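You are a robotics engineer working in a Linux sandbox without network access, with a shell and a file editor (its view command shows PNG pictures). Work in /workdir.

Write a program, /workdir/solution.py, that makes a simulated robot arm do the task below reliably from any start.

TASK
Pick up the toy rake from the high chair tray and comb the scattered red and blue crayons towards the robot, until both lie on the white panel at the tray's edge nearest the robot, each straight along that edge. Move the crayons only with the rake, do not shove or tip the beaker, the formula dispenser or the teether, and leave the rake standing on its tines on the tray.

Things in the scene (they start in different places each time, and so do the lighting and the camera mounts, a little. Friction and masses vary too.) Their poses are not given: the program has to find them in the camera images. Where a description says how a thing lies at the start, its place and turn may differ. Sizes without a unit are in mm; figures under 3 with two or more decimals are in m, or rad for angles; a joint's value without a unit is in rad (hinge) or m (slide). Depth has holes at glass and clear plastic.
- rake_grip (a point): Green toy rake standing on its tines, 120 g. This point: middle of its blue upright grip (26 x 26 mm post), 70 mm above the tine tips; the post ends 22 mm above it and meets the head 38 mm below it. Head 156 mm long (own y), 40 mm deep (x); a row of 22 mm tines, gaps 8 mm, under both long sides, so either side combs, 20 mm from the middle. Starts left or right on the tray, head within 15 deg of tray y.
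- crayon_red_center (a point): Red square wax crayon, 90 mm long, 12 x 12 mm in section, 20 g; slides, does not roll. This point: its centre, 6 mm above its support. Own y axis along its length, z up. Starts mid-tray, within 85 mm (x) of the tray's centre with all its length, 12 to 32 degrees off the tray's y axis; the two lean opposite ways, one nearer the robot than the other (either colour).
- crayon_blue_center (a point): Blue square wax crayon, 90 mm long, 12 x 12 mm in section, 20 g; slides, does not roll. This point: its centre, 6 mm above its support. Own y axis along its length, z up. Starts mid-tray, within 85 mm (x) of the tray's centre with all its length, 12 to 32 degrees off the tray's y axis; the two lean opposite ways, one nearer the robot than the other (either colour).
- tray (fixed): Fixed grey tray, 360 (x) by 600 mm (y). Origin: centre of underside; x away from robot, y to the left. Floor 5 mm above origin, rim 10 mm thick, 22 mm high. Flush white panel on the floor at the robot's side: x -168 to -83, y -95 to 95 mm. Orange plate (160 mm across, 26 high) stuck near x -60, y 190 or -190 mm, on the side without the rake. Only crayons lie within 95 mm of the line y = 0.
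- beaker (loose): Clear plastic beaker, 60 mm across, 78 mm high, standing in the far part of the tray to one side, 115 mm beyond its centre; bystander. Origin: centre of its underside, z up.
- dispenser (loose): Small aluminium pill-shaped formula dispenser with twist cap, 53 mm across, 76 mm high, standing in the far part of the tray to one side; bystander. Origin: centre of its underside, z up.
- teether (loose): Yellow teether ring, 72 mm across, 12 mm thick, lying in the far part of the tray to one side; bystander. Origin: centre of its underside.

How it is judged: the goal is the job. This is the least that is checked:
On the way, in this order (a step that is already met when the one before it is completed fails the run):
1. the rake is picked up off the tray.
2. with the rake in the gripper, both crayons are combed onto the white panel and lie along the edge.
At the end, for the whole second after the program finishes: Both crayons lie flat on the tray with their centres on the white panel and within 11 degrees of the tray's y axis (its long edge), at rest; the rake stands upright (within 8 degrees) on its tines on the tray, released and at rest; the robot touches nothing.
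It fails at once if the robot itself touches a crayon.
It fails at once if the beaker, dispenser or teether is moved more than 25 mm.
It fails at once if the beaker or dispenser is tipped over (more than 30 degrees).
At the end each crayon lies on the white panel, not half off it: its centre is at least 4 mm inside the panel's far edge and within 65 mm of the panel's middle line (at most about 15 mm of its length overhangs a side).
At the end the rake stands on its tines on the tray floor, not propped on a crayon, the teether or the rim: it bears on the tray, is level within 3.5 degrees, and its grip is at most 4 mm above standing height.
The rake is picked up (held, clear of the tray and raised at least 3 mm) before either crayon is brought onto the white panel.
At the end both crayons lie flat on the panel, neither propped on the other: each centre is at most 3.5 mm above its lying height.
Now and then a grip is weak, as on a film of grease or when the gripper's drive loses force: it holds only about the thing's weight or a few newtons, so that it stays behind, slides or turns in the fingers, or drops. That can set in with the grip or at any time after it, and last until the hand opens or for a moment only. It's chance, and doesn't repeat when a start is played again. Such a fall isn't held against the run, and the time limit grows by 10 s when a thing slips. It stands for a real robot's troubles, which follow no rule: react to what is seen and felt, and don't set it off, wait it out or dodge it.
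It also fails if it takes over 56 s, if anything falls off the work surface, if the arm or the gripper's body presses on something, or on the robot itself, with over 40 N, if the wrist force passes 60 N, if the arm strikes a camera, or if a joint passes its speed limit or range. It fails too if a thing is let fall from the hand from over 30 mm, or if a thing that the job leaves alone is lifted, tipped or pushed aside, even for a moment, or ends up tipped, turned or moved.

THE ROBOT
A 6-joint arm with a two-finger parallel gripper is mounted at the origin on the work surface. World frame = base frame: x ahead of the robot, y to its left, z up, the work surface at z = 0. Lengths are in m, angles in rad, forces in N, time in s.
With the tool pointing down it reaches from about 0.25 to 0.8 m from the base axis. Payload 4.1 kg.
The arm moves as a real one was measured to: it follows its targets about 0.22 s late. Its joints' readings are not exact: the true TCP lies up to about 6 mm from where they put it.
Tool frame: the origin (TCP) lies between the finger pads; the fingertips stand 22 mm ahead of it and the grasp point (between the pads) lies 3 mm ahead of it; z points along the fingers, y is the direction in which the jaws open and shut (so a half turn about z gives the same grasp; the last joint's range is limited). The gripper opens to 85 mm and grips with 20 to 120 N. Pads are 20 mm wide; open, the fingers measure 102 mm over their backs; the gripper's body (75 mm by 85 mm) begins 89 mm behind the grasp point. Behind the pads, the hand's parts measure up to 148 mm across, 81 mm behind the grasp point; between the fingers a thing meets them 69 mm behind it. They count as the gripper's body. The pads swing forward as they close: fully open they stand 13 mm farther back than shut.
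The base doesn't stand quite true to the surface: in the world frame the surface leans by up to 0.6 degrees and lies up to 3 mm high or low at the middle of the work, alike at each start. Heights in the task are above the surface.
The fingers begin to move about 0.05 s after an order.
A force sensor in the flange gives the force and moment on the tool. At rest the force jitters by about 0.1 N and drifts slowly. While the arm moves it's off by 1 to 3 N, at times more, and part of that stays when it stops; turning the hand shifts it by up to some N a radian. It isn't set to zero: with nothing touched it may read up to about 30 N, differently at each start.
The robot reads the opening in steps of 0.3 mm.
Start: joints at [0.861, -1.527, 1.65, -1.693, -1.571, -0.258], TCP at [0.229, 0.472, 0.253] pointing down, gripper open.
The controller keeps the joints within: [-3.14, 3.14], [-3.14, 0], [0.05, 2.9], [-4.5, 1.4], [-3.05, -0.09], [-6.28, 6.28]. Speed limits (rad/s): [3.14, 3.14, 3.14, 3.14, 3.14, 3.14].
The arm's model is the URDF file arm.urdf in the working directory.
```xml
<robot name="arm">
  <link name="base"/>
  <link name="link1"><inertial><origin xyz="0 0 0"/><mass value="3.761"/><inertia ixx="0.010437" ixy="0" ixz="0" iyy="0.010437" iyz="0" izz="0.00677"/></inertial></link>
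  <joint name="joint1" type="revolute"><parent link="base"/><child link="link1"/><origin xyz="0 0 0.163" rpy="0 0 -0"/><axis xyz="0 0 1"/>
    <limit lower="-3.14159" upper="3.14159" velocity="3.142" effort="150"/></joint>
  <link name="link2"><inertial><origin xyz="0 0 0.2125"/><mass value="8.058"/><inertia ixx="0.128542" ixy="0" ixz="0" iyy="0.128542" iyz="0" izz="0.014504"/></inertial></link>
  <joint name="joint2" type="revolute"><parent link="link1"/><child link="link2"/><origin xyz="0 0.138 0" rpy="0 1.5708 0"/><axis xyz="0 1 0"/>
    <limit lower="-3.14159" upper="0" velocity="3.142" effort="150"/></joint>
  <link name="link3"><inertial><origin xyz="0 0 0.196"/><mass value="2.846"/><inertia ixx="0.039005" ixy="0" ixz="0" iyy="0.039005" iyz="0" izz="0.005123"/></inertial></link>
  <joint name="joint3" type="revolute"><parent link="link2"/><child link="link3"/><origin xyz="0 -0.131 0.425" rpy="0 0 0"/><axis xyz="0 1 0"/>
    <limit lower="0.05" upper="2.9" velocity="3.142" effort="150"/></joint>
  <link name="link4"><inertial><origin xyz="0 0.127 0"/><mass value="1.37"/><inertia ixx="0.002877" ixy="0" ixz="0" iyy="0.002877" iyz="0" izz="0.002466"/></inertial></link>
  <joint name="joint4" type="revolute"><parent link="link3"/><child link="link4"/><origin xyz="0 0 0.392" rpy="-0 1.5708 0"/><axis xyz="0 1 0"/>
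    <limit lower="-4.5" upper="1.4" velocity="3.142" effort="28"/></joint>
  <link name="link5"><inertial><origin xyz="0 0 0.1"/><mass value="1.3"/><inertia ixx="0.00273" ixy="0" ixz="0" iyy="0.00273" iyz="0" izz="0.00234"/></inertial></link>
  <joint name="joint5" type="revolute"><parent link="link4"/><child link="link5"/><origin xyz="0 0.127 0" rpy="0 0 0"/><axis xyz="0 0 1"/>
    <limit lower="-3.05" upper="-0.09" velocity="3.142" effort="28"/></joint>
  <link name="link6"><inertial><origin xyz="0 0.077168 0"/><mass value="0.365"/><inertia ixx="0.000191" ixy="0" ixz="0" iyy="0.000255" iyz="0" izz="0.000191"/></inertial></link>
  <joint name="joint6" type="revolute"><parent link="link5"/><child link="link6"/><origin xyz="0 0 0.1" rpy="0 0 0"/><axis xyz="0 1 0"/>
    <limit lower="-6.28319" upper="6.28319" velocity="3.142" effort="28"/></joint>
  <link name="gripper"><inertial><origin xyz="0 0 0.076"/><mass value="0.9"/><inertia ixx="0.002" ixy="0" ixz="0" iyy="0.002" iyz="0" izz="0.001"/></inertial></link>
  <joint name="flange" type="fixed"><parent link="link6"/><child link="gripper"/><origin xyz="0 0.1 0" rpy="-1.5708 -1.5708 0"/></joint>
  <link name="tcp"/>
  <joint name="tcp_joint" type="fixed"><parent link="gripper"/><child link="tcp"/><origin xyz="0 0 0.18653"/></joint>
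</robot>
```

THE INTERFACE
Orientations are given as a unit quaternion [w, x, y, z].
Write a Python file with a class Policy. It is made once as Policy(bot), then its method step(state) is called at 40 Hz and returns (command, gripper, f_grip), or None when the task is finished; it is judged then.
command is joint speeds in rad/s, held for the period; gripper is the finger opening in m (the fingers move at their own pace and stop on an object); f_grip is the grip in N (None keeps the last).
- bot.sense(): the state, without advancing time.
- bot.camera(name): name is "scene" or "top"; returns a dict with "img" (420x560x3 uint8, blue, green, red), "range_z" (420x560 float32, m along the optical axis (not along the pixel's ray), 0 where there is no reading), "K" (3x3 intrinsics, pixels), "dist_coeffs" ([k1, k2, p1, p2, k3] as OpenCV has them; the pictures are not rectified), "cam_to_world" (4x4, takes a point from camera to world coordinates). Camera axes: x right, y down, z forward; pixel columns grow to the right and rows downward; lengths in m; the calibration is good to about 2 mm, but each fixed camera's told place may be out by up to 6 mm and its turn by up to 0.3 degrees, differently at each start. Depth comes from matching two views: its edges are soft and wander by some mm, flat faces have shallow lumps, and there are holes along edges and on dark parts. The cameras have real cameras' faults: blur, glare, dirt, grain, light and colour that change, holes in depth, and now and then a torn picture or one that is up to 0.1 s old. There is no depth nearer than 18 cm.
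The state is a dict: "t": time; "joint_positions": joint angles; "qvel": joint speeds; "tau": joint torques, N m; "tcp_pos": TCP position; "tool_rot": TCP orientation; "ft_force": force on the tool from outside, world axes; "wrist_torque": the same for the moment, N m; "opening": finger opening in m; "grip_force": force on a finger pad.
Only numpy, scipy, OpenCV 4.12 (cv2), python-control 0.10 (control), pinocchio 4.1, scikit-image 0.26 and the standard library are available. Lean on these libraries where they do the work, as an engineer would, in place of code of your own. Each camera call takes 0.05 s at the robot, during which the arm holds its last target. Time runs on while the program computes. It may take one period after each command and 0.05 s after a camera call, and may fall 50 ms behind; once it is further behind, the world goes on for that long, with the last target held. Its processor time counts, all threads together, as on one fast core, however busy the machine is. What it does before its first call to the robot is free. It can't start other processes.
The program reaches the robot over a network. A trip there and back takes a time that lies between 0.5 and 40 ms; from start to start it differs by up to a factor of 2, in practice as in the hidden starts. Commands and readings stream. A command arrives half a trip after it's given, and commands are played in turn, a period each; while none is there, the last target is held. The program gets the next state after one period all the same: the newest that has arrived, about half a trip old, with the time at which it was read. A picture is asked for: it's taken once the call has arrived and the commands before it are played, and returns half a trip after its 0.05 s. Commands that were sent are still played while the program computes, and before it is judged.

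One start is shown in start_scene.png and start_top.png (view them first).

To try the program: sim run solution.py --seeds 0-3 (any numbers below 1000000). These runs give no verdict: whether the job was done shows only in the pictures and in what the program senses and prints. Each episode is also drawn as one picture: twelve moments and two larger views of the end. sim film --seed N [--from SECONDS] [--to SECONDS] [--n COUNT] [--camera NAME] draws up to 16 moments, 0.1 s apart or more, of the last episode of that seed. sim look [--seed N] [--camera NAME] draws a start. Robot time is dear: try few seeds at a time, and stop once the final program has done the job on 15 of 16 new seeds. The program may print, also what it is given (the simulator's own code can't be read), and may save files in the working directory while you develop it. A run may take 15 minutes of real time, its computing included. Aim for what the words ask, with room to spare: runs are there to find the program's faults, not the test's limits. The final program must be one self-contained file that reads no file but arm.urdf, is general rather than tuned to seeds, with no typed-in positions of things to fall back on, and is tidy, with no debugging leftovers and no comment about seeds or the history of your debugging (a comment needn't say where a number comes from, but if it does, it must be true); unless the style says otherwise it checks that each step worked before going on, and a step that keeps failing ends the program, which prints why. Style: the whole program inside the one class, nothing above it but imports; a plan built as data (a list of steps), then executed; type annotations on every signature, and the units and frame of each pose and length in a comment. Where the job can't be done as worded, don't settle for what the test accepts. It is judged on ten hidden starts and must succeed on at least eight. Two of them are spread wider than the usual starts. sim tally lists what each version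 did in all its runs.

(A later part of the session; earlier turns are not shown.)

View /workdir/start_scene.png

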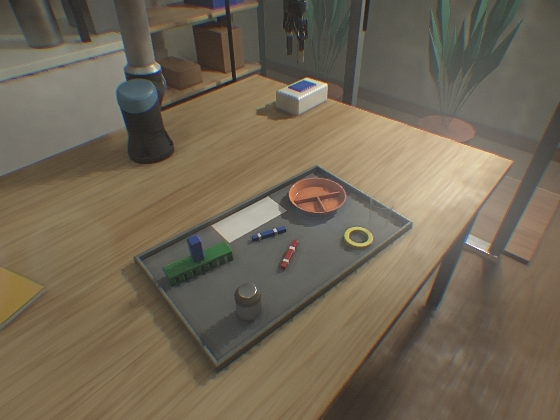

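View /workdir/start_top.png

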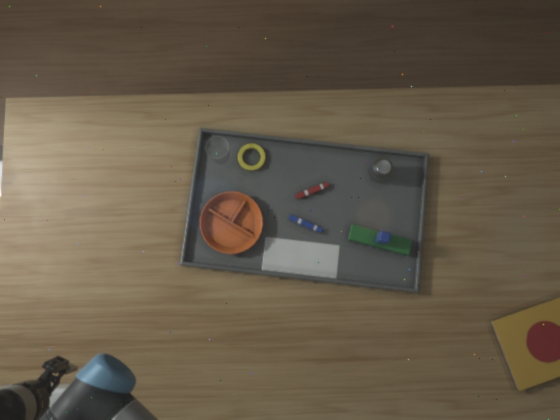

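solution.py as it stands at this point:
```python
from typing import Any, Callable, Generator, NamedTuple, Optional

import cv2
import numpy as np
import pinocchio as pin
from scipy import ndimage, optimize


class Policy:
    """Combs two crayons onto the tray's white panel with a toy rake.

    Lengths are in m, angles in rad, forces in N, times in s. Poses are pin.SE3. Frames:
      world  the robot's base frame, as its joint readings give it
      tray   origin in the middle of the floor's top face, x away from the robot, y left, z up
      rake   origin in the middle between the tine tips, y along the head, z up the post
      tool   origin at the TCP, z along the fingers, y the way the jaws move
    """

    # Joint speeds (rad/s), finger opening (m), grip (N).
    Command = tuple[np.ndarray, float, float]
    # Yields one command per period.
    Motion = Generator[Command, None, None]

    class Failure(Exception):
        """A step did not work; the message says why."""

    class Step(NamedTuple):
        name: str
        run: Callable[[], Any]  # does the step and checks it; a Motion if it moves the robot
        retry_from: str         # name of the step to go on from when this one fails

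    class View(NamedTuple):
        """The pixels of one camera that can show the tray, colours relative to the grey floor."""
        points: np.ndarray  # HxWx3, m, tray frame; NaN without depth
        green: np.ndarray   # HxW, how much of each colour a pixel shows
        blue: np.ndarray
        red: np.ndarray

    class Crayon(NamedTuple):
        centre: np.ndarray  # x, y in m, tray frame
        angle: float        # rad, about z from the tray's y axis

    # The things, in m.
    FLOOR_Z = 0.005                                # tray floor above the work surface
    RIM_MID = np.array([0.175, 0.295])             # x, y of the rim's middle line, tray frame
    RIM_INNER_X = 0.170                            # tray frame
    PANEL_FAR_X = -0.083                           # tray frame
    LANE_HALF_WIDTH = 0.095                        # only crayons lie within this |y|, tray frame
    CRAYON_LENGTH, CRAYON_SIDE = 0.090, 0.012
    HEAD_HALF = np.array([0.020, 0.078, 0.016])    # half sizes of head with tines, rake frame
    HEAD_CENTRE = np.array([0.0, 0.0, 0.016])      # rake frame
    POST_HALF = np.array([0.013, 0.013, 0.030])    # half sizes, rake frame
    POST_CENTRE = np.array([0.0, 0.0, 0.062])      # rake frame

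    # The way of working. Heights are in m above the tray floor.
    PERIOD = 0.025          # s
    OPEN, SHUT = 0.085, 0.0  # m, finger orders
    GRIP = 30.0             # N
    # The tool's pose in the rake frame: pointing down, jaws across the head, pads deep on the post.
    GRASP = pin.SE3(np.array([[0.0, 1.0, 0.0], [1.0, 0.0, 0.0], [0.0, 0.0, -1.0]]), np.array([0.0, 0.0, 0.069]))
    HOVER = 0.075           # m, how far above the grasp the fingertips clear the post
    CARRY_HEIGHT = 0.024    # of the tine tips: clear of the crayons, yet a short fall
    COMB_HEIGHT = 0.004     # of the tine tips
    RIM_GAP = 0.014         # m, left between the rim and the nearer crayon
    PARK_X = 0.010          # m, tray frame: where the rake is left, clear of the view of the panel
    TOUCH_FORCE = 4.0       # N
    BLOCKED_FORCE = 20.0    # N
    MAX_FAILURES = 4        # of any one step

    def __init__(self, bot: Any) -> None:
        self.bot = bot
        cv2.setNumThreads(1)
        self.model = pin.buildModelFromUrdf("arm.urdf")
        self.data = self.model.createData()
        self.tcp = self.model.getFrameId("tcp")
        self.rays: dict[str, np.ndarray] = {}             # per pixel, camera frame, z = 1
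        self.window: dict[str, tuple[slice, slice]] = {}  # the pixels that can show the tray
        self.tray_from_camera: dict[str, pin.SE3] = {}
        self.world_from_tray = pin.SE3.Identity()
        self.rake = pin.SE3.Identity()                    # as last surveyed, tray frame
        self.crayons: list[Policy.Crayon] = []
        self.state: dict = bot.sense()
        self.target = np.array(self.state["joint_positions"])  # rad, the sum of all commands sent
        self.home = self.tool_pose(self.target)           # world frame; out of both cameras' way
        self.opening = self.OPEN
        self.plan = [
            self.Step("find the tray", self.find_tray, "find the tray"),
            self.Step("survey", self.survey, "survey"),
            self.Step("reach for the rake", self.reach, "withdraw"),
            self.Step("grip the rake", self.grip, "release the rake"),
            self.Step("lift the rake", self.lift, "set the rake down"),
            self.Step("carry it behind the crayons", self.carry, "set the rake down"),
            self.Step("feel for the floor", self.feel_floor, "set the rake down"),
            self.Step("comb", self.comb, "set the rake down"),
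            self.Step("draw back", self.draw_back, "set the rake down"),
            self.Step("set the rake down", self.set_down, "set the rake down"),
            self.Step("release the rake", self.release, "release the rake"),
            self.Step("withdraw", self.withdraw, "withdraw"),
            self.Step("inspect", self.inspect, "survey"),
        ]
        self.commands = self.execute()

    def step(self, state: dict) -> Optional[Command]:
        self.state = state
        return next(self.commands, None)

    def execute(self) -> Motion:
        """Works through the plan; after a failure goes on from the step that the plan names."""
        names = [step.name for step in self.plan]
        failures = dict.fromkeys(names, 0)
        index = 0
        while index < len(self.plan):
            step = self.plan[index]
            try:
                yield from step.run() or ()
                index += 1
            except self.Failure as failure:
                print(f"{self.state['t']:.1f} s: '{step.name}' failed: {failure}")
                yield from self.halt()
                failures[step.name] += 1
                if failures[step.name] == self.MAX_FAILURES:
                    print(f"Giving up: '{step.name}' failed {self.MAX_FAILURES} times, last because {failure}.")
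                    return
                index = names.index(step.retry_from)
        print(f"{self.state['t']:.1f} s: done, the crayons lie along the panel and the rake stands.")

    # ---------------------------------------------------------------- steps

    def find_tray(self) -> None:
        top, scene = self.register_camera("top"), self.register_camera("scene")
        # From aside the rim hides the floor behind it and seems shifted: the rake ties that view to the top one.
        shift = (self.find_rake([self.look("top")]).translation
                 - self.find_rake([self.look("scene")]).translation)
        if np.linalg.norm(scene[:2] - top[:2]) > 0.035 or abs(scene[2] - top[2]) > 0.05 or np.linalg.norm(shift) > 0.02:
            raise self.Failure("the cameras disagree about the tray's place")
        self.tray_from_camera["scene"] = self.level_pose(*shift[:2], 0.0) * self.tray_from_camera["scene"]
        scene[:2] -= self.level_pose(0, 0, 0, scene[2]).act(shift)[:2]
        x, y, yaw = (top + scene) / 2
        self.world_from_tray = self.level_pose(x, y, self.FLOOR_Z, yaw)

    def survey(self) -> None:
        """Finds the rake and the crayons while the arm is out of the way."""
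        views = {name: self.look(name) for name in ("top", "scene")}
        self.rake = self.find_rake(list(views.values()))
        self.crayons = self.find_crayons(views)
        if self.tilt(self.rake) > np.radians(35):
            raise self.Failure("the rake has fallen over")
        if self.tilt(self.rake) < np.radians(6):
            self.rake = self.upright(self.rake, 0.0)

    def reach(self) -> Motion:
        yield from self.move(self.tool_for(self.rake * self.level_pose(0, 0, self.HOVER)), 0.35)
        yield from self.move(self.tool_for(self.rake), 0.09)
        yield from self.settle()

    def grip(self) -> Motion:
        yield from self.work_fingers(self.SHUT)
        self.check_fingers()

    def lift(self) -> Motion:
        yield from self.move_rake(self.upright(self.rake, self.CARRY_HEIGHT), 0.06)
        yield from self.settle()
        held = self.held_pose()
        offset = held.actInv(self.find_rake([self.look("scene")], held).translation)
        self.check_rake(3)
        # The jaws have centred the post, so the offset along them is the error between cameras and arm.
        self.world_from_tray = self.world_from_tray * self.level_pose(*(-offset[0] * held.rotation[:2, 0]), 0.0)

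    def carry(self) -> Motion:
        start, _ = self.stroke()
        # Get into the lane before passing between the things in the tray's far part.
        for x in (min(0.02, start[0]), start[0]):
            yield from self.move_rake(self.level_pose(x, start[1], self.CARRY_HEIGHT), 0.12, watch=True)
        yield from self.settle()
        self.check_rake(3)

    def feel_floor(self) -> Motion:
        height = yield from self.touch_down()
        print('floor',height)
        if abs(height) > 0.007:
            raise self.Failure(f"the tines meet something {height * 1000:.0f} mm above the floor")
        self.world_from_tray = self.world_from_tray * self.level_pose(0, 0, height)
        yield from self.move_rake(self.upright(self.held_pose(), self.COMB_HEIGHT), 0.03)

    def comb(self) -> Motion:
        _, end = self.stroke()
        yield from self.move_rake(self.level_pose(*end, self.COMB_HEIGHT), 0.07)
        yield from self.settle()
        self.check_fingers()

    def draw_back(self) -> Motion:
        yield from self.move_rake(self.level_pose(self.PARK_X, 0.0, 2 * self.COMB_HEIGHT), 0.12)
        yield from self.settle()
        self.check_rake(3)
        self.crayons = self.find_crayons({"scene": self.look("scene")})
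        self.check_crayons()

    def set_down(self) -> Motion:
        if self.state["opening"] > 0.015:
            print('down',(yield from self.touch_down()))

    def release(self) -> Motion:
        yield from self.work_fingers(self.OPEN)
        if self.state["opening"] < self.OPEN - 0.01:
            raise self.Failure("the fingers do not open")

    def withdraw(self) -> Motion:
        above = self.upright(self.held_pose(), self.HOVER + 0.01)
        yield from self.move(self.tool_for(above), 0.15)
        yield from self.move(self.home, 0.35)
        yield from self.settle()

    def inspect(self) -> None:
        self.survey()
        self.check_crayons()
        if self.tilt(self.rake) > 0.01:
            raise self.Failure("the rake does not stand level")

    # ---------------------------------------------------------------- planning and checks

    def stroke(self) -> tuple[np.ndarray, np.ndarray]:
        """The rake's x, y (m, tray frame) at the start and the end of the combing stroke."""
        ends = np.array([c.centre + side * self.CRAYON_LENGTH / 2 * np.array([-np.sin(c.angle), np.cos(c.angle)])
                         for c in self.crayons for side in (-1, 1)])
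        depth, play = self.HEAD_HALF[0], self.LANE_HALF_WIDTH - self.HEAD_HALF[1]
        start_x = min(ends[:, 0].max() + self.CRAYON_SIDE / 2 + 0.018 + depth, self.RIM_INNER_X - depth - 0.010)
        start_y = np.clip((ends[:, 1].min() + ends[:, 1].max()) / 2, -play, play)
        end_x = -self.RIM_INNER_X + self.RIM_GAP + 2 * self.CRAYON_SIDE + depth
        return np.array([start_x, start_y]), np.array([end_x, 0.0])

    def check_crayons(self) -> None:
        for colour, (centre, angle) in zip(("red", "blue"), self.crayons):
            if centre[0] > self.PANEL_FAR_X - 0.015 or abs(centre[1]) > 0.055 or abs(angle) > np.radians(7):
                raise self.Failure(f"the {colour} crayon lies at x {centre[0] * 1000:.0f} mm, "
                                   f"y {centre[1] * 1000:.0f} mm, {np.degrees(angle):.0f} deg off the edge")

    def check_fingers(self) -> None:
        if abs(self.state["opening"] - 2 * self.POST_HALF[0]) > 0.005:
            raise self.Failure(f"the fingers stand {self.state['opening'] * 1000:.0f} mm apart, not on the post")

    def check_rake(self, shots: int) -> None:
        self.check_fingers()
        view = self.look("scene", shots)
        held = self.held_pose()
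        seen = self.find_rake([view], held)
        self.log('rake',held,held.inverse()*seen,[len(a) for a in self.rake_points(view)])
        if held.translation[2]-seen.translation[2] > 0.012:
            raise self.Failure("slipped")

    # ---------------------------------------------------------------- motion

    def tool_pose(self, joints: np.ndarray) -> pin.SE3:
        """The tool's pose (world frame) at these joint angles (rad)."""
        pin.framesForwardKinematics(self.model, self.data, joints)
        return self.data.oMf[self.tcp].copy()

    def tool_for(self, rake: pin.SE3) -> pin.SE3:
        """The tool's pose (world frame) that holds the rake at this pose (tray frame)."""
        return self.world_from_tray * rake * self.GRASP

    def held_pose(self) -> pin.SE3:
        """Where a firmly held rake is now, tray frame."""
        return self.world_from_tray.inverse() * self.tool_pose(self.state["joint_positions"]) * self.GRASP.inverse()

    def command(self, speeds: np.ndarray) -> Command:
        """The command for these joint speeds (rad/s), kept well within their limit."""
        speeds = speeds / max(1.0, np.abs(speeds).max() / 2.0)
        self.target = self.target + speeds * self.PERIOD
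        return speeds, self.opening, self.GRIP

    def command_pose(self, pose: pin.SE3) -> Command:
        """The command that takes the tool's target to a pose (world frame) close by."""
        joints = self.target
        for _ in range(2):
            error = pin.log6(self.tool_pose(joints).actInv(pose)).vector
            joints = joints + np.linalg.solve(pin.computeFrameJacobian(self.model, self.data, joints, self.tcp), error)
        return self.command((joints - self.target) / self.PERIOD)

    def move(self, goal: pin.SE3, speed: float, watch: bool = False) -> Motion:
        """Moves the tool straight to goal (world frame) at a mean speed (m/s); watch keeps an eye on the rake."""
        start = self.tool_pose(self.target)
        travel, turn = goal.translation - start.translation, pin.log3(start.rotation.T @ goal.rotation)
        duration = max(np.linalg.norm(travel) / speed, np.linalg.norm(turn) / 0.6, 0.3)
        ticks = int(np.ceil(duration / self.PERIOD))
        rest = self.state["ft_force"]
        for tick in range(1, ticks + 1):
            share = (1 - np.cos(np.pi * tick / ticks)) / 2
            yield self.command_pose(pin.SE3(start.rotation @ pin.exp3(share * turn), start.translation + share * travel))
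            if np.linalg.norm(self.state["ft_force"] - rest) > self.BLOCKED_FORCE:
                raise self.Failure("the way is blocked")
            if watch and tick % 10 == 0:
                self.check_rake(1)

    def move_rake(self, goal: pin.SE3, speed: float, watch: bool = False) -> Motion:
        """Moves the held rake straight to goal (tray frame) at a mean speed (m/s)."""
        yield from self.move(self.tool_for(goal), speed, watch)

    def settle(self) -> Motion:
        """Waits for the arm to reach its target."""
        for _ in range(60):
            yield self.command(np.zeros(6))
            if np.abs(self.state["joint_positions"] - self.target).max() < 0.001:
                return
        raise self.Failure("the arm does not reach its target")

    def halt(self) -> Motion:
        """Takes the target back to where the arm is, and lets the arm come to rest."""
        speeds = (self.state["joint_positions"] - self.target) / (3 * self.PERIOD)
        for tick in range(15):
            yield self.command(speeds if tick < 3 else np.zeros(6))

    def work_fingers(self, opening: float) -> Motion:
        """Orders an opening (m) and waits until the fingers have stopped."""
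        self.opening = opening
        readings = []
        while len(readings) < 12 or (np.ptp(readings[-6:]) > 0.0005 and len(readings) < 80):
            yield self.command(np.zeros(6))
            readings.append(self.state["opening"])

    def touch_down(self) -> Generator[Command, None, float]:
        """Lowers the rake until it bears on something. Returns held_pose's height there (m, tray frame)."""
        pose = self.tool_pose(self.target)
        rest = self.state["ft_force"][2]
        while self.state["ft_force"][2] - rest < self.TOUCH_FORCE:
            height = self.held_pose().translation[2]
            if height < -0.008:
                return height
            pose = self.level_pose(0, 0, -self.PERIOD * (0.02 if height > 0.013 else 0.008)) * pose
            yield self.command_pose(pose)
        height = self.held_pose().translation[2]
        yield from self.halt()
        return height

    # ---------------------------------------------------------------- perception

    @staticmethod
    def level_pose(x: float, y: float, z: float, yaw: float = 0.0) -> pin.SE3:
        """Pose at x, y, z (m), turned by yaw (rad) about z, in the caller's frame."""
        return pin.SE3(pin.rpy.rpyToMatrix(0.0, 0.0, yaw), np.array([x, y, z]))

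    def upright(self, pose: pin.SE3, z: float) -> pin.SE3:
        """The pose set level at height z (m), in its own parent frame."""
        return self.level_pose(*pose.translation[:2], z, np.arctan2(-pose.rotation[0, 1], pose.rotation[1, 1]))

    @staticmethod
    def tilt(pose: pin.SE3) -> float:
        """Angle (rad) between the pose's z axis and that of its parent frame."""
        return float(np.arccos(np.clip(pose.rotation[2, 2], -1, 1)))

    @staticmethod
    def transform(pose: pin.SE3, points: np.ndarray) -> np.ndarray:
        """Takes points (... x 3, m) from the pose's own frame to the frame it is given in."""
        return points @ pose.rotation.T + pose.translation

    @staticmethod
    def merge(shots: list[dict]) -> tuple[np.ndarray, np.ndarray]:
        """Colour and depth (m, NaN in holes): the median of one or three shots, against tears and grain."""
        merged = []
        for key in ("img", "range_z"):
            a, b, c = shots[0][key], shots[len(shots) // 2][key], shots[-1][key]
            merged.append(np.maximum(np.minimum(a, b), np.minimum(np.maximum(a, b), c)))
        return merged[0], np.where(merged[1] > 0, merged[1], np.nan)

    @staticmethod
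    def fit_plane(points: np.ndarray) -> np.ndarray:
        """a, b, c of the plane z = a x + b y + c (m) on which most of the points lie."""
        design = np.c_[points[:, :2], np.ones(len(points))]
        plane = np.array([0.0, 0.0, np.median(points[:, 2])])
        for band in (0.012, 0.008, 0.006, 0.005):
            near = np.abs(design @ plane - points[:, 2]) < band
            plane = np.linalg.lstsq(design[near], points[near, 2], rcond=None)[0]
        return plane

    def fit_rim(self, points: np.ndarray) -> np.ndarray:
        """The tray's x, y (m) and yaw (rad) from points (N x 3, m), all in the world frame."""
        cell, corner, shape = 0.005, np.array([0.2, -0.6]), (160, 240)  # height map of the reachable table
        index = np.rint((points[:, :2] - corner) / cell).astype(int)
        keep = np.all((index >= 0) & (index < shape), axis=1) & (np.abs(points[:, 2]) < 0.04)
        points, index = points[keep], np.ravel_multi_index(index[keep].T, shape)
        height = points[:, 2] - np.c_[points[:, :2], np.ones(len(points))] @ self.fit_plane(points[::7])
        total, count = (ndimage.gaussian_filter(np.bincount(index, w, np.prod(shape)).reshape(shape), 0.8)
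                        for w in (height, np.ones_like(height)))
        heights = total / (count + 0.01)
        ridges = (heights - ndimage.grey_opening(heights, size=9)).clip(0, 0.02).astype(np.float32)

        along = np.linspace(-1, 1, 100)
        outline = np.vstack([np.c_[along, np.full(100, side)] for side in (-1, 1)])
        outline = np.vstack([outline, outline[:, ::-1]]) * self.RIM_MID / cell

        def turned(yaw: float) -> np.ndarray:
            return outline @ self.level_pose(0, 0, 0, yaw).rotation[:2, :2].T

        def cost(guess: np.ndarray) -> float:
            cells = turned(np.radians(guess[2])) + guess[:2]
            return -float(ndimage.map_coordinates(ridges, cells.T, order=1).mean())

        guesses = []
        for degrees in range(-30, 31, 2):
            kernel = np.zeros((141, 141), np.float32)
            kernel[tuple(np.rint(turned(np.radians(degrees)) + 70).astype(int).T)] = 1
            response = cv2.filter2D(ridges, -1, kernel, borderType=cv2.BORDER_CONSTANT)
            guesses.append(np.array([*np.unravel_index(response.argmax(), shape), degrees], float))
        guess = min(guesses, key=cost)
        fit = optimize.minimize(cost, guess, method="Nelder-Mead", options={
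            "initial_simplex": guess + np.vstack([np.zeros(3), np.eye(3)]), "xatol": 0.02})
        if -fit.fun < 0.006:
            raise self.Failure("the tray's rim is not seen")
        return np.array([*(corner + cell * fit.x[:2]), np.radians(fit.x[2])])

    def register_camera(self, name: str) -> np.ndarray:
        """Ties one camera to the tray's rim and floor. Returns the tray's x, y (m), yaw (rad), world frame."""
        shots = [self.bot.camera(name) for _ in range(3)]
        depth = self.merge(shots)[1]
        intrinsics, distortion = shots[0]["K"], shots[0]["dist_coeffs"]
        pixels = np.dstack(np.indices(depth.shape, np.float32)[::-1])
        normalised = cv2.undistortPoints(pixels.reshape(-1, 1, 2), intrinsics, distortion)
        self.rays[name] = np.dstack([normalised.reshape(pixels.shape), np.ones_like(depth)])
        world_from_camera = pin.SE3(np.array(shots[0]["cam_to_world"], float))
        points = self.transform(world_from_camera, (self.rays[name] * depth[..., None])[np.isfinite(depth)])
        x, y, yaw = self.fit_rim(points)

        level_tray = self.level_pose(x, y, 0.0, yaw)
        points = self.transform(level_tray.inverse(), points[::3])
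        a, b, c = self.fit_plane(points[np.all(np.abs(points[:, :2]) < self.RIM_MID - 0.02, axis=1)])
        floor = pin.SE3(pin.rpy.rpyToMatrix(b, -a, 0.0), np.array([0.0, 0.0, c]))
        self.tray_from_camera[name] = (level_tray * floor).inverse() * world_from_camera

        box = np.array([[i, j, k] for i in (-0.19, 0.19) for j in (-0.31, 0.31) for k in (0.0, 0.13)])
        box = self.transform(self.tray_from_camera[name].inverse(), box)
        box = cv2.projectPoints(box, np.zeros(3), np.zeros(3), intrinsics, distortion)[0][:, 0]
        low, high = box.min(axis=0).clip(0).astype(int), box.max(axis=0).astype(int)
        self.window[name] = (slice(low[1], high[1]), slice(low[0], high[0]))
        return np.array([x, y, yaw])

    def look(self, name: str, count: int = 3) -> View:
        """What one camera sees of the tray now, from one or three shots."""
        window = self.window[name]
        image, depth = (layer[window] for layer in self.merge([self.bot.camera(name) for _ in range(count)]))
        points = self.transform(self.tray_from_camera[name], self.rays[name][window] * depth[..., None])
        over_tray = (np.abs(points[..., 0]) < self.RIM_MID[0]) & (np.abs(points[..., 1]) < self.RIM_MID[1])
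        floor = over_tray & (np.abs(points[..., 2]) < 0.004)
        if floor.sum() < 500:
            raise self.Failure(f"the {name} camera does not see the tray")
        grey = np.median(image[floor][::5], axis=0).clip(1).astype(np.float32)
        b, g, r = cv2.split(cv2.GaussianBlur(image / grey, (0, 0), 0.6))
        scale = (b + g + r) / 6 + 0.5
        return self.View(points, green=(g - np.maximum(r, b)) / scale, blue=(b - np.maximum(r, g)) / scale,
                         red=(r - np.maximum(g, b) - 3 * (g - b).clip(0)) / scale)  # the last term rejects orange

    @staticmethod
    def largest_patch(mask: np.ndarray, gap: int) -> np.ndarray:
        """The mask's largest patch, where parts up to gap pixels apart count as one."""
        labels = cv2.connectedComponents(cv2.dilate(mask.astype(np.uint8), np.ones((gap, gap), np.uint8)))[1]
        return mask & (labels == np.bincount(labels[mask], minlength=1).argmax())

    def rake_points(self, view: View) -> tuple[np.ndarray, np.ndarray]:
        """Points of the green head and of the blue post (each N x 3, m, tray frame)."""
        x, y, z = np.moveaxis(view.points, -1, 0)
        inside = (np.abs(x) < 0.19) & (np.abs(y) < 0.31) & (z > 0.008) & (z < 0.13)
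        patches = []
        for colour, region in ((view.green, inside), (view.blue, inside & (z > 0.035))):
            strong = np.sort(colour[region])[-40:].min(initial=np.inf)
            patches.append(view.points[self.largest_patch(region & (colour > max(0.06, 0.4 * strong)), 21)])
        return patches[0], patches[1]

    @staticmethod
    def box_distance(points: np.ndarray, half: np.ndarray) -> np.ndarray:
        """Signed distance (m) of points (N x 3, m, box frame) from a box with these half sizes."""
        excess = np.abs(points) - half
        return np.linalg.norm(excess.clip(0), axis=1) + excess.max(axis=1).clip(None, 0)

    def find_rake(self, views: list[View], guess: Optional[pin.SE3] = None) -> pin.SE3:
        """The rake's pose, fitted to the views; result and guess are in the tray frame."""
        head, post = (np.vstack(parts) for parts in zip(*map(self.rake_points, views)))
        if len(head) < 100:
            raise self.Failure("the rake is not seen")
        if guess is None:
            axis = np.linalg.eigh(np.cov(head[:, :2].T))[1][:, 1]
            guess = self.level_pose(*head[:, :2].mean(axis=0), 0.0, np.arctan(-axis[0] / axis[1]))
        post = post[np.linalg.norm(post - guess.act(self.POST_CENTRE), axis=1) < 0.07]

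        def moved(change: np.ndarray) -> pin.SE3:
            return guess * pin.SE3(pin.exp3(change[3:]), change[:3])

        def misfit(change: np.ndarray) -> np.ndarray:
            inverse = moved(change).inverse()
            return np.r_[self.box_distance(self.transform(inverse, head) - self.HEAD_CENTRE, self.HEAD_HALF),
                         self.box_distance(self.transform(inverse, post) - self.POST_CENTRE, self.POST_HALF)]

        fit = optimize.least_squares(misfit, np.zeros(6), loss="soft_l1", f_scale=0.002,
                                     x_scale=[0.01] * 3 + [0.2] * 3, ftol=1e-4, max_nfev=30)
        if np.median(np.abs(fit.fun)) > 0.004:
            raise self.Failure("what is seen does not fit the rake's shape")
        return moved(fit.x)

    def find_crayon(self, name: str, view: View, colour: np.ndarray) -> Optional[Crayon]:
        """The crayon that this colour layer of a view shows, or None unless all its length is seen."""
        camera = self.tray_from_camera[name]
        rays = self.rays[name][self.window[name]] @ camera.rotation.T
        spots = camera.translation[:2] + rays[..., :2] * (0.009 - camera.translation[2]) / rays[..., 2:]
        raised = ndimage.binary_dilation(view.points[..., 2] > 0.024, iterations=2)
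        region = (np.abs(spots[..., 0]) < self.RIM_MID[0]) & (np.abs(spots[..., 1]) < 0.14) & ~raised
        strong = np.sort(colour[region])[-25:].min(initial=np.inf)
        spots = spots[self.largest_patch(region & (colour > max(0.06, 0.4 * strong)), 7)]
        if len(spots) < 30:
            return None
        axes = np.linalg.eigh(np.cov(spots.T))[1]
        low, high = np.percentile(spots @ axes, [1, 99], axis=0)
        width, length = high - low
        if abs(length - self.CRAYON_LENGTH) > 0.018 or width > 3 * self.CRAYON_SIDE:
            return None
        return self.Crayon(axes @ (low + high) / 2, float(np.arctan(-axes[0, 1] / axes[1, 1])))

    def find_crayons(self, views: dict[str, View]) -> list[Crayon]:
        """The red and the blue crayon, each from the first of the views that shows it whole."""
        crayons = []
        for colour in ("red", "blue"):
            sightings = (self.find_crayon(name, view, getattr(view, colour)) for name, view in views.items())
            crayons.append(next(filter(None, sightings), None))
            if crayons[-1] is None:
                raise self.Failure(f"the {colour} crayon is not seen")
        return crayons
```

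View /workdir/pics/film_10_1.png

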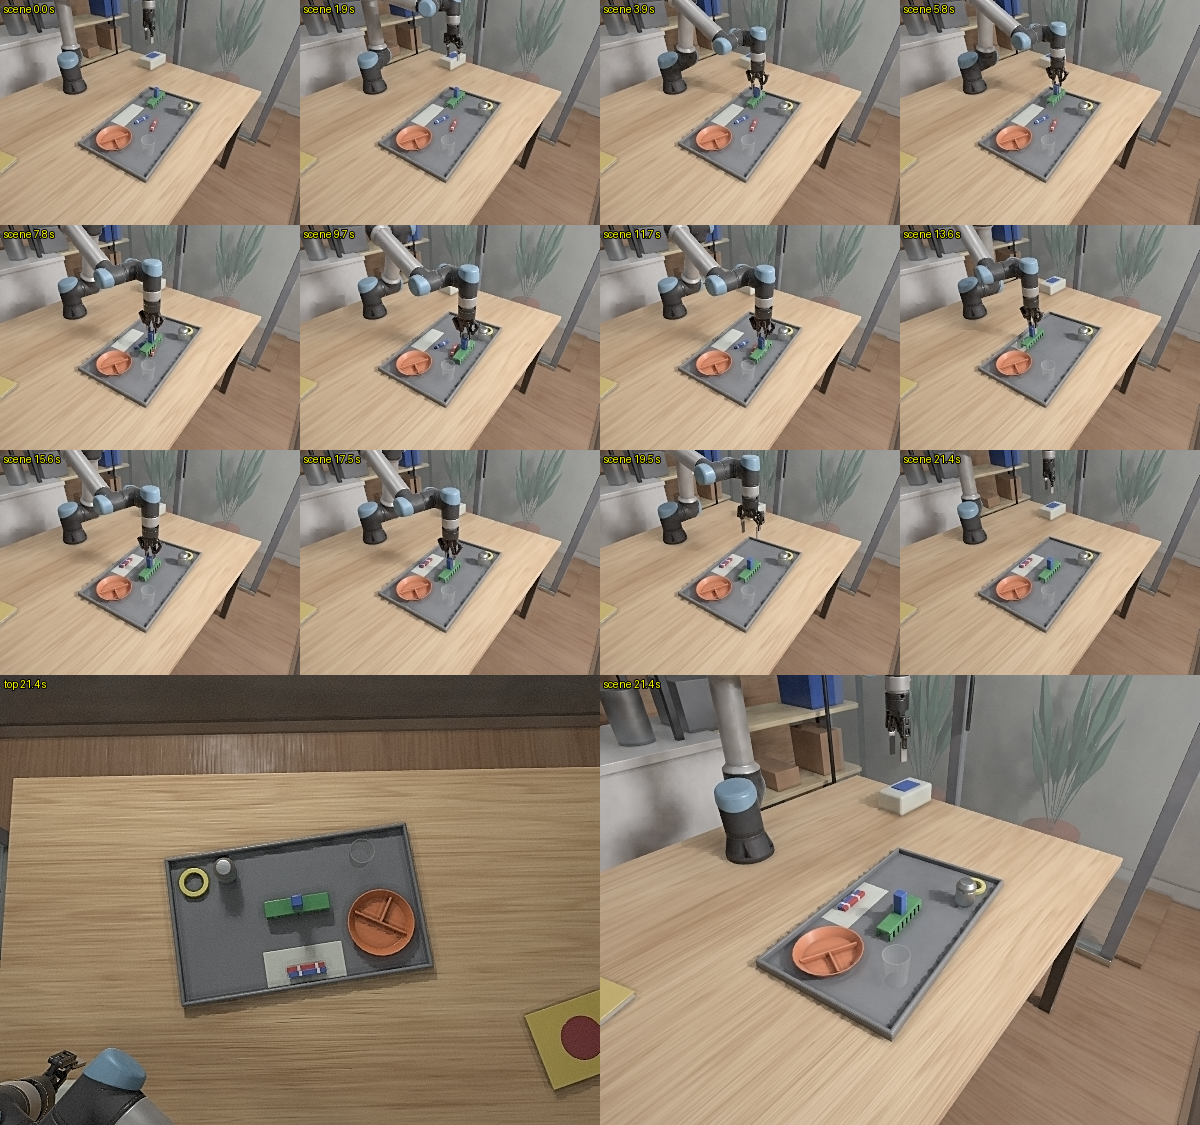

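```bash
cd /workdir; rm -f data/r*; python3 - <<'E'
s=open('solution.py').read()
def between(a,b,new):
    global s
    i=s.index(a);j=s.index(b,i);s=s[:i]+new+s[j:]
def rep(a,b):
    global s
    assert s.count(a)==1,a
    s=s.replace(a,b)
between("    # The way of working.","    def __init__",'''    # The way of working.
    PERIOD = 0.025           # s
    OPEN, SHUT = 0.085, 0.0  # m, finger orders
    GRIP = 30.0              # N
    # The tool's pose in the rake frame: pointing down, jaws across the head. The pads sit so deep
    # on the post that a rake which slides to the floor from carrying height is still between them.
    GRASP = pin.SE3(np.array([[0.0, 1.0, 0.0], [1.0, 0.0, 0.0], [0.0, 0.0, -1.0]]), np.array([0.0, 0.0, 0.069]))
    HOVER = 0.080            # m above the grasp, where the fingertips clear the post
    CARRY_HEIGHT = 0.026     # m, tine tips above the floor: clear of the crayons, yet a short fall
    COMB_HEIGHT = 0.004      # m, tine tips above the floor
    RIM_GAP = 0.012          # m, left between the rim and the nearer crayon
    PARK_X = 0.010           # m, tray frame: where the rake is left, out of the view of the panel
    TOUCH_FORCE = 4.0        # N
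    BLOCKED_FORCE = 20.0     # N
    MAX_FAILURES = 4         # of any one step

''')
rep("        self.crayons: list[Policy.Crayon] = []\n","""        self.crayons: dict[str, Optional[Policy.Crayon]] = {}  # by colour; None if hidden
        self.grasp = self.GRASP                           # the tool's pose in the rake frame, as last felt
""")
rep('''            self.Step("inspect", self.inspect, "survey"),
''','''            self.Step("survey again", self.survey, "survey again"),
            self.Step("judge the result", self.judge, "reach for the rake"),
''')
between("    def survey(","    def tool_pose",'''    def survey(self) -> None:
        """Finds the rake and the crayons while the arm is out of the way."""
        views = {name: self.look(name) for name in ("top", "scene")}
        self.rake = self.find_rake(list(views.values()))
        self.crayons = self.find_crayons(views)
        if self.tilt(self.rake) > np.radians(35):
            raise self.Failure("the rake has fallen over")
        if None in self.crayons.values() and abs(self.rake.translation[1]) > self.LANE_HALF_WIDTH + self.HEAD_HALF[1]:
            raise self.Failure("a crayon is not seen, though the rake cannot be hiding it")

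    def reach(self) -> Motion:
        self.grasp = self.GRASP
        rake = self.upright(self.rake, 0.0) if self.stands(self.rake) else self.rake
        yield from self.move(rake * self.level_pose(0, 0, self.HOVER), 0.40)
        yield from self.move(rake, 0.12)
        yield from self.settle()

    def grip(self) -> Motion:
        yield from self.work_fingers(self.SHUT)
        self.check_fingers()
        self.check_grip_force()

    def lift(self) -> Motion:
        yield from self.move(self.upright(self.held_pose(), self.CARRY_HEIGHT), 0.06)
        yield from self.settle()
        held, seen = self.held_pose(), self.check_rake(lowest=self.CARRY_HEIGHT - 0.007)
        # The jaws have centred the post, so its offset along them is the error between cameras and arm.
        error = held.actInv(seen.translation)[0] * held.rotation[:2, 0]
        self.world_from_tray = self.world_from_tray * self.level_pose(*-error, 0.0)

    def carry(self) -> Motion:
        (x, y), _ = self.stroke()
        # Enter the lane in the tray's near half: the far half has things standing to both sides.
        entry_x = max(self.held_pose().translation[0], min(0.0, x))
        for stop_x in (entry_x, x):
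            yield from self.move(self.level_pose(stop_x, y, self.CARRY_HEIGHT), 0.11, lowest=self.CRAYON_SIDE + 0.002)
        yield from self.settle()

    def feel_floor(self) -> Motion:
        """Finds the combing height by touch, which also takes up any creep of the rake in the fingers."""
        height = yield from self.touch_down()
        if height is None:
            raise self.Failure("the floor is not felt: the rake slides in the fingers")
        self.grasp = self.level_pose(0, 0, height) * self.grasp
        self.check_grip_force()
        if not self.stands(self.check_rake()):
            raise self.Failure("the tines do not rest level on the floor")
        yield from self.move(self.upright(self.held_pose(), self.COMB_HEIGHT), 0.03)

    def comb(self) -> Motion:
        _, (x, y) = self.stroke()
        yield from self.move(self.level_pose(x, y, self.COMB_HEIGHT), 0.09, lowest=-np.inf)
        yield from self.settle()
        self.check_rake()

    def draw_back(self) -> Motion:
        """Takes the rake to where it will be left, which also shows what the stroke has done."""
        yield from self.move(self.level_pose(self.PARK_X, 0.0, 2 * self.COMB_HEIGHT), 0.14, lowest=-np.inf)
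        yield from self.settle()
        self.crayons = self.find_crayons({"scene": self.look("scene")})
        self.check_crayons()

    def set_down(self) -> Motion:
        if self.state["opening"] < self.POST_HALF[0]:  # the rake has left the fingers
            return
        yield from self.touch_down()
        if self.find_rake([self.look("scene")], self.held_pose()).translation[2] > self.CRAYON_SIDE + 0.005:
            raise self.Failure("the rake is still in the air")

    def release(self) -> Motion:
        yield from self.work_fingers(self.OPEN)
        if self.state["opening"] < self.OPEN - 0.01:
            raise self.Failure("the fingers do not open")

    def withdraw(self) -> Motion:
        self.grasp = self.GRASP
        yield from self.move(self.upright(self.held_pose(), self.HOVER + 0.015), 0.18)
        yield from self.move(self.world_from_tray.inverse() * self.home * self.grasp.inverse(), 0.40)
        yield from self.settle()

    def judge(self) -> None:
        self.check_crayons()
        if not self.stands(self.rake):
            raise self.Failure("the rake does not stand level on the floor")

    # ---------------------------------------------------------------- planning and checks

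    def stroke(self) -> tuple[np.ndarray, np.ndarray]:
        """The rake's x, y (m, tray frame) at the start and at the end of the combing stroke."""
        reach = self.HEAD_HALF[0]                                  # m, from the rake's middle to its tines
        play = self.LANE_HALF_WIDTH - self.HEAD_HALF[1] - 0.005    # m, sideways room of the rake in the lane
        start = np.array([self.RIM_INNER_X - reach - 0.010, 0.0])  # the whole lane, for a hidden crayon
        if None not in self.crayons.values():
            ends = np.array([centre + half * np.array([-np.sin(angle), np.cos(angle)])
                             for centre, angle in self.crayons.values()
                             for half in (-self.CRAYON_LENGTH / 2, self.CRAYON_LENGTH / 2)])
            start[0] = min(start[0], ends[:, 0].max() + self.CRAYON_SIDE / 2 + 0.018 + reach)
            start[1] = np.clip((ends[:, 1].min() + ends[:, 1].max()) / 2, -play, play)
        return start, np.array([-self.RIM_INNER_X + self.RIM_GAP + 2 * self.CRAYON_SIDE + reach, 0.0])

    def stands(self, rake: pin.SE3) -> bool:
        """Whether a rake seen at this pose (tray frame) stands on the floor; a crayon would raise it 6 mm or more."""
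        return rake.translation[2] < 0.004 and self.tilt(rake) < np.radians(7)

    def check_crayons(self) -> None:
        for colour, crayon in self.crayons.items():
            if crayon is None:
                raise self.Failure(f"the {colour} crayon is not seen whole")
            (x, y), angle = crayon
            if x > self.PANEL_FAR_X - 0.015 or abs(y) > 0.058 or abs(angle) > np.radians(7):
                raise self.Failure(f"the {colour} crayon lies at x {x * 1000:.0f} mm, y {y * 1000:.0f} mm, "
                                   f"turned {np.degrees(angle):.0f} deg from the edge")

    def check_fingers(self) -> None:
        if abs(self.state["opening"] - 2 * self.POST_HALF[0]) > 0.006:
            raise self.Failure(f"the fingers stand {self.state['opening'] * 1000:.0f} mm apart, not on the post")

    def check_grip_force(self) -> None:
        if self.state["grip_force"] < self.GRIP / 3:
            raise self.Failure(f"the grip is only {self.state['grip_force']:.1f} N")

    def check_rake(self, lowest: float = -np.inf, shots: int = 3) -> pin.SE3:
        """Checks that the rake follows the hand, its tines above lowest (m). Returns its seen pose; tray frame."""
        self.check_fingers()
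        held = self.held_pose()
        seen = self.find_rake([self.look("scene", shots)], held)
        shift, height = np.linalg.norm((seen.translation - held.translation)[:2]), seen.translation[2]
        if shift > 0.022 or height < lowest or self.tilt(seen) > np.radians(10):
            raise self.Failure(f"the rake has slipped: {shift * 1000:.0f} mm aside, {height * 1000:.0f} mm "
                               f"above the floor, tilted {np.degrees(self.tilt(seen)):.0f} deg")
        return seen

    def watch_rake(self, lowest: float) -> None:
        """A quick check_rake for use under way. One bad picture is not believed without a second."""
        try:
            self.check_rake(lowest, shots=1)
        except self.Failure:
            self.state = self.bot.sense()
            self.check_rake(lowest, shots=1)

    # ---------------------------------------------------------------- motion

''')
rep("return self.world_from_tray * rake * self.GRASP","return self.world_from_tray * rake * self.grasp")
rep('''self.tool_pose(self.state["joint_positions"]) * self.GRASP.inverse()''','''self.tool_pose(self.state["joint_positions"]) * self.grasp.inverse()''')
between("    def move(","    def settle",'''    def move(self, rake: pin.SE3, speed: float, lowest: Optional[float] = None) -> Motion:
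        """Moves straight, at up to speed (m/s), to where the hand holds or would hold the rake at this pose.

        With lowest (m) given, the rake is watched on the way and must stay above it. Both in the tray frame.
        """
        start, goal = self.tool_pose(self.target), self.tool_for(rake)
        travel, turn = goal.translation - start.translation, pin.log3(start.rotation.T @ goal.rotation)
        cruise = max(np.linalg.norm(travel) / speed, np.linalg.norm(turn) / 0.8, 0.1)  # s
        ramp = np.hanning(int((0.2 + speed) / self.PERIOD))
        shares = np.convolve(np.ones(int(np.ceil(cruise / self.PERIOD))), ramp[1:-1]).cumsum()
        rest = self.state["ft_force"]
        for tick, share in enumerate(shares / shares[-1], 1):
            yield self.command_pose(pin.SE3(start.rotation @ pin.exp3(share * turn), start.translation + share * travel))
            if np.linalg.norm(self.state["ft_force"] - rest) > self.BLOCKED_FORCE:
                raise self.Failure("the way is blocked")
            if lowest is not None and tick % 6 == 0:
                self.watch_rake(lowest)

''')
between("    def touch_down(","    # ---------------------------------------------------------------- perception",'''    def touch_down(self) -> Generator[Command, None, Optional[float]]:
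        """Lowers the rake until it bears. Returns held_pose's height there (m, tray frame); None if never felt."""
        pose, rest = self.tool_pose(self.target), self.state["ft_force"][2]
        touched = None
        while touched is None and self.held_pose().translation[2] > -0.007:
            pose = self.level_pose(0, 0, -0.010 * self.PERIOD) * pose  # slow, for the arm follows late
            yield self.command_pose(pose)
            if self.state["ft_force"][2] - rest > self.TOUCH_FORCE:
                touched = float(self.held_pose().translation[2])
        yield from self.halt()
        return touched

''')
i=s.index("    def find_crayons(")
s=s[:i]+'''    def find_crayons(self, views: dict[str, View]) -> dict[str, Optional[Crayon]]:
        """The red and the blue crayon, each from the first of the views that shows it whole."""
        crayons = {}
        for colour in ("red", "blue"):
            sightings = (self.find_crayon(name, view, getattr(view, colour)) for name, view in views.items())
            crayons[colour] = next(filter(None, sightings), None)
        return crayons
'''
open('solution.py','w').write(s)
E
cat > wrap.txt <<'E'

import pickle,os
np.set_printoptions(precision=1,suppress=True,linewidth=200)
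Base=Policy
def ff(T): return np.r_[T.translation*1e3,np.degrees(pin.rpy.matrixToRpy(T.rotation))] if isinstance(T,pin.SE3) else T
class Policy(Base):
    def __init__(s,bot):
        s.L=[];s.cur='';s.R=[];s.G=[]
        super().__init__(bot)
        def w(st):
            def r():
                s.cur=st.name;s.marks.append(f"{st.name.split()[0]}@{s.state['t']:.1f}");return st.run()
            return st._replace(run=r)
        s.marks=[];s.plan=[w(x) for x in s.plan]
    def log(s,*a): print(f"{s.state['t']:.2f}",s.cur[:6],*map(ff,a))
    def find_crayons(s,v):
        r=super().find_crayons(v);s.log('rake',s.rake,*[c and np.r_[c.centre*1e3,c.angle*57.3] for c in r.values()]);return r
    def rake_points(s,v):
        r=super().rake_points(v);s.G.append((len(r[0]),np.sort(v.green[np.isfinite(v.points[...,2])])[-40]));return r
    def find_rake(s,v,g=None):
        r=super().find_rake(v,g)
        if g is not None: s.R.append((s.state['t'],s.cur,ff(g),ff(r)))
        return r
    def touch_down(s):
        h=yield from super().touch_down();s.marks.append(f'<{h and round(h*1e3,1)}>');return h
    def step(s,st):
        c=super().step(st)
        s.L.append((st,s.target.copy(),s.cur))
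        if c is None:
            print(*s.marks)
            for n in('lift','carry','feel','comb','draw','set'):
                d=np.array([r[3]-r[2] for r in s.R if r[1].startswith(n)])
                if len(d): print('  ',n,d.min(0),d.max(0))
            g=[l[0]['grip_force'] for l in s.L if l[2][:4] in('lift','carr','feel','comb','draw')]
            k='%d_%d'%tuple(s.world_from_tray.translation[:2]*1e4)
            print('grip',min(g),max(g),'green',np.min(s.G,0),'log',k)
            pickle.dump((s.L,s.R),open(f'data/r{k}.pkl','wb'))
        return c
E
cat solution.py wrap.txt > dev.py; sim run dev.py --seeds 2-7
```

```text
seed 2: ran (27.84 s, 0.17 s of it while the program computed)
  peaks (forces smoothed over 0.04 s; joint_speed as a share of its limit): {'wrist_N': 14.1, 'joint_speed': 0.33}
  printed:
    0.00 survey rake [-55.6 191.7  -0.3  -0.1  -0.1 -10. ] [-38.6  -3.2  30.8] [ 43.7  -4.2 -24.6]
    20.60 draw b rake [-55.6 191.7  -0.3  -0.1  -0.1 -10. ] [-155.6    0.9    0.5] [-134.7   -5.2    0.5]
    26.19 survey rake [ 9.7 -0.3 -0.8 -0.5  0.4  0.3] [-154.4    0.8   -0.4] [-141.4   -3.4   -0.3]
    26.2 s: done, the crayons lie along the panel and the rake stands.
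    find@0.0 survey@0.0 reach@0.0 grip@4.1 lift@4.7 carry@5.7 feel@10.8 <0.5> comb@14.3 draw@18.4 set@20.6 <-0.1> release@22.2 withdraw@23.0 survey@26.2 judge@26.2
       lift [ 5.4  1.3 -1.4 -0.6 -3.6 -0.7] [ 5.4  1.3 -1.4 -0.6 -3.6 -0.7]
       carry [-1.8 -2.9 -2.1 -0.8 -3.2 -2.1] [0.4 4.4 0.9 1.7 2.6 1.5]
       feel [-0.3  0.3  0.1  1.1 -0.5  0.4] [-0.3  0.3  0.1  1.1 -0.5  0.4]
       comb [-2.1 -2.2 -1.8 -1.2 -1.  -1.5] [0.4 1.3 1.1 1.8 2.6 1.2]
       draw [-4.3 -2.3 -1.6 -0.2 -0.8 -1.3] [1.5 2.1 1.1 2.4 1.9 1.4]
       set [-0.7 -1.1 -0.9 -0.2 -0.2  0.5] [-0.7 -1.1 -0.9 -0.2 -0.2  0.5]
    grip 32.860432863235474 33.78472924232483 green [256.    0.3] log 5927_711
seed 3: ran (28.32 s, 0.13 s of it while the program computed)
  peaks (forces smoothed over 0.04 s; joint_speed as a share of its limit): {'wrist_N': 14.58, 'joint_speed': 0.37}
  printed:
    0.00 survey rake [-65.4 189.5  -0.2  -0.3   2.1  -0.1] [42.7  5.9 18. ] [-40.    7.6 -31.1]
    20.72 draw b rake [-65.4 189.5  -0.2  -0.3   2.1  -0.1] [-135.6   -1.8    1.3] [-154.     1.     0.5]
    26.66 survey rake [10.  -2.6 -0.2  0.2  0.1 -0.1] [-140.6    2.     0. ] [-152.1    2.2    1. ]
    26.7 s: done, the crayons lie along the panel and the rake stands.
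    find@0.0 survey@0.0 reach@0.0 grip@4.4 lift@5.0 carry@5.9 feel@10.9 <0.9> comb@14.5 draw@18.5 set@20.7 <-0.1> release@22.3 withdraw@23.1 survey@26.7 judge@26.7
       lift [-0.3  1.7  0.1  0.3 -1.8  1. ] [-0.3  1.7  0.1  0.3 -1.8  1. ]
       carry [-1.7 -4.  -1.9 -1.8 -4.5 -0.7] [2.7 1.8 0.8 1.  2.4 1.3]
       feel [ 0.6 -0.6  0.7  1.3 -2.2  0.2] [ 0.6 -0.6  0.7  1.3 -2.2  0.2]
       comb [-1.5 -1.9 -0.9  0.1 -3.4 -0.3] [4.7 1.2 1.3 1.7 1.1 1.5]
       draw [-0.7 -2.2 -0.9 -1.  -3.1 -0. ] [ 0.7  1.3  0.3  1.7 -0.6  1.3]
       set [-0.6 -2.  -0.2  0.8 -0.6  0.6] [-0.6 -2.  -0.2  0.8 -0.6  0.6]
    grip 32.45118856430054 33.208789229393005 green [441.    0.4] log 6220_-954
seed 4: ran (28.61 s, 0.13 s of it while the program computed)
  peaks (forces smoothed over 0.04 s; joint_speed as a share of its limit): {'wrist_N': 13.23, 'joint_speed': 0.33}
  printed:
    0.00 survey rake [-55.5 188.3  -1.1   0.    1.3   0.5] [-36.2  14.2  30.7] [ 47.   -8.5 -18.1]
    21.08 draw b rake [-55.5 188.3  -1.1   0.    1.3   0.5] [-153.8   16.2   -4.2] [-136.5  -10.2   -0.2]
    26.90 survey rake [ 8.1 -0.4 -0.2  0.2  0.7 -1.4] [-154.6   14.8   -0.3] [-142.4   -9.3   -1.5]
    26.9 s: done, the crayons lie along the panel and the rake stands.
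    find@0.0 survey@0.0 reach@0.0 grip@4.4 lift@5.0 carry@5.9 feel@11.1 <0.7> comb@14.8 draw@18.9 set@21.1 <-0.1> release@22.7 withdraw@23.5 survey@26.9 judge@26.9
       lift [ 0.3 -0.8 -1.2  0.7 -1.  -2.1] [ 0.3 -0.8 -1.2  0.7 -1.  -2.1]
       carry [-3.  -2.9 -2.  -0.5 -3.3 -2.4] [0.3 0.9 0.  2.2 0.4 0.8]
       feel [-2.3  0.1 -0.4  1.1 -2.3  0.1] [-2.3  0.1 -0.4  1.1 -2.3  0.1]
       comb [-4.5 -2.2 -1.4 -1.8 -3.6 -2. ] [-1.   1.4  0.8  1.9  1.9  0.7]
       draw [-5.2 -1.3 -1.1 -1.1 -1.2 -1.4] [-0.1  0.7  0.3  0.6  2.  -0.5]
       set [-0.4 -1.1 -0.   0.3 -2.5 -1.2] [-0.4 -1.1 -0.   0.3 -2.5 -1.2]
    grip 30.29447078704834 31.611050069332123 green [481.    0.4] log 6308_-60
seed 5: ran (29.33 s, 0.05 s of it while the program computed)
  peaks (forces smoothed over 0.04 s; joint_speed as a share of its limit): {'wrist_N': 20.87, 'joint_speed': 0.39}
  printed:
    0.00 survey rake [ -65.2 -189.     0.5   -0.8    2.7   -7.4] [41.9  4.7 20.1] [-32.6  11.8 -21.3]
    21.82 draw b rake [ -65.2 -189.     0.5   -0.8    2.7   -7.4] [-132.7   -4.9    0.2] [-153.9    6.1   -0.7]
    27.63 survey rake [12.4  2.1 -0.4 -0.1  0.3 -0.2] [-140.1   -0.2   -0.4] [-154.3    7.4   -0.5]
    27.6 s: done, the crayons lie along the panel and the rake stands.
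    find@0.0 survey@0.0 reach@0.0 grip@5.0 lift@5.6 carry@6.6 feel@11.8 <-0.8> comb@15.6 draw@19.6 set@21.8 <-0.0> release@23.4 withdraw@24.2 survey@27.6 judge@27.6
       lift [-1.   1.   0.1  0.4 -1.2 -0. ] [-1.   1.   0.1  0.4 -1.2 -0. ]
       carry [-1.  -2.4 -0.9 -0.9 -3.9 -2.2] [3.  2.8 1.3 1.2 1.6 0.8]
       feel [ 3.  -0.2  0.2  0.2 -1.7 -0.6] [ 3.  -0.2  0.2  0.2 -1.7 -0.6]
       comb [-0.3 -1.4 -1.4 -1.5 -3.8 -1.6] [3.6 2.3 0.5 1.2 0.  2.2]
       draw [ 1.8 -1.3 -0.3 -1.6 -4.  -0.6] [4.7 2.6 0.5 1.6 0.1 1.1]
       set [ 3.   1.2 -0.8  0.7 -3.5  0.3] [ 3.   1.2 -0.8  0.7 -3.5  0.3]
    grip 31.51055932044983 32.775980830192566 green [693.    0.5] log 5437_-519
seed 6: ran (29.29 s, 0.05 s of it while the program computed)
  peaks (forces smoothed over 0.04 s; joint_speed as a share of its limit): {'wrist_N': 11.13, 'joint_speed': 0.39}
  printed:
    0.00 survey rake [ -54.3 -196.4   -0.9   -0.6   -0.4   10.3] [-33.9   9.2  13.8] [ 35.5  10.1 -19.7]
    21.66 draw b rake [ -54.3 -196.4   -0.9   -0.6   -0.4   10.3] [-153.2   -2.2   -0.5] [-133.    -9.3    2.8]
    27.62 survey rake [10.9  0.5 -0.9  0.4  0.7 -1. ] [-153.3    4.5   -1.1] [-138.3    2.5    0.1]
    27.6 s: done, the crayons lie along the panel and the rake stands.
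    find@0.0 survey@0.0 reach@0.0 grip@5.0 lift@5.7 carry@6.6 feel@11.8 <-0.7> comb@15.6 draw@19.5 set@21.7 <-0.1> release@23.2 withdraw@24.0 survey@27.6 judge@27.6
       lift [-0.2 -1.1 -0.3  0.  -3.4  0.4] [-0.2 -1.1 -0.3  0.  -3.4  0.4]
       carry [-4.  -2.2 -0.9 -1.5 -5.5 -1.2] [2.8 2.4 1.  1.2 0.5 0.7]
       feel [ 1.5  0.5  0.6  0.5 -1.6 -0.5] [ 1.5  0.5  0.6  0.5 -1.6 -0.5]
       comb [-1.2 -1.9 -1.1 -0.2 -3.8 -1.4] [2.  5.9 3.1 4.1 3.4 1.1]
       draw [ 1.5  0.5 -1.3  0.9 -5.5 -0.8] [2.6 4.4 3.1 3.8 1.8 1.1]
       set [-0.2 -2.2 -0.2 -0.1  1.7 -0.5] [-0.2 -2.2 -0.2 -0.1  1.7 -0.5]
    grip 31.91196620464325 32.79424488544464 green [477.    0.3] log 6759_-472
seed 7: ran (28.56 s, 0.06 s of it while the program computed)
  peaks (forces smoothed over 0.04 s; joint_speed as a share of its limit): {'wrist_N': 11.18, 'joint_speed': 0.33}
  printed:
    0.00 survey rake [-61.5 195.   -1.5   0.7  -1.5  -6.3] [-42.6  -0.8  31.7] [ 45.1   3.2 -27. ]
    21.00 draw b rake [-61.5 195.   -1.5   0.7  -1.5  -6.3] [-157.7    0.     0. ] [-137.4   -7.4    0.6]
    26.89 survey rake [11.7 -4.1 -0.6 -0.5 -1.9 -1.2] [-153.1   -1.4    0.3] [-139.4   -5.3    0.1]
    26.9 s: done, the crayons lie along the panel and the rake stands.
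    find@0.0 survey@0.0 reach@0.0 grip@4.3 lift@4.9 carry@5.9 feel@11.1 <0.8> comb@14.7 draw@18.8 set@21.0 <-0.1> release@22.6 withdraw@23.4 survey@26.9 judge@26.9
       lift [-0.6 -1.7  0.4  1.3  0.2 -0.1] [-0.6 -1.7  0.4  1.3  0.2 -0.1]
       carry [-2.9 -3.6 -1.9 -0.6 -2.  -2.4] [ 0.6 -0.4  0.6  2.1  1.7  0.8]
       feel [-0.2 -2.7  0.2  0.3  0.4 -0.7] [-0.2 -2.7  0.2  0.3  0.4 -0.7]
       comb [-3.  -3.8 -1.5 -0.5 -2.2 -1.5] [-0.3 -1.4  1.5  1.2  2.3  1.1]
       draw [-1.9 -3.7 -0.9 -0.9 -1.7 -0.5] [ 0.2 -1.9  0.4  1.1  0.5  1.3]
       set [-0.7 -2.7  0.1  0.6 -1.3 -1.1] [-0.7 -2.7  0.1  0.6 -1.3 -1.1]
    grip 32.81582057476044 33.80726516246796 green [446.    0.3] log 6629_-410
seed 2 drawn, picture: /workdir/pics/film_16_2.png
seed 3 drawn, picture: /workdir/pics/film_16_3.png
seed 4 drawn, picture: /workdir/pics/film_16_4.png
seed 5 drawn, picture: /workdir/pics/film_16_5.png
seed 6 drawn, picture: /workdir/pics/film_16_6.png
seed 7 drawn, picture: /workdir/pics/film_16_7.png
6 run
```

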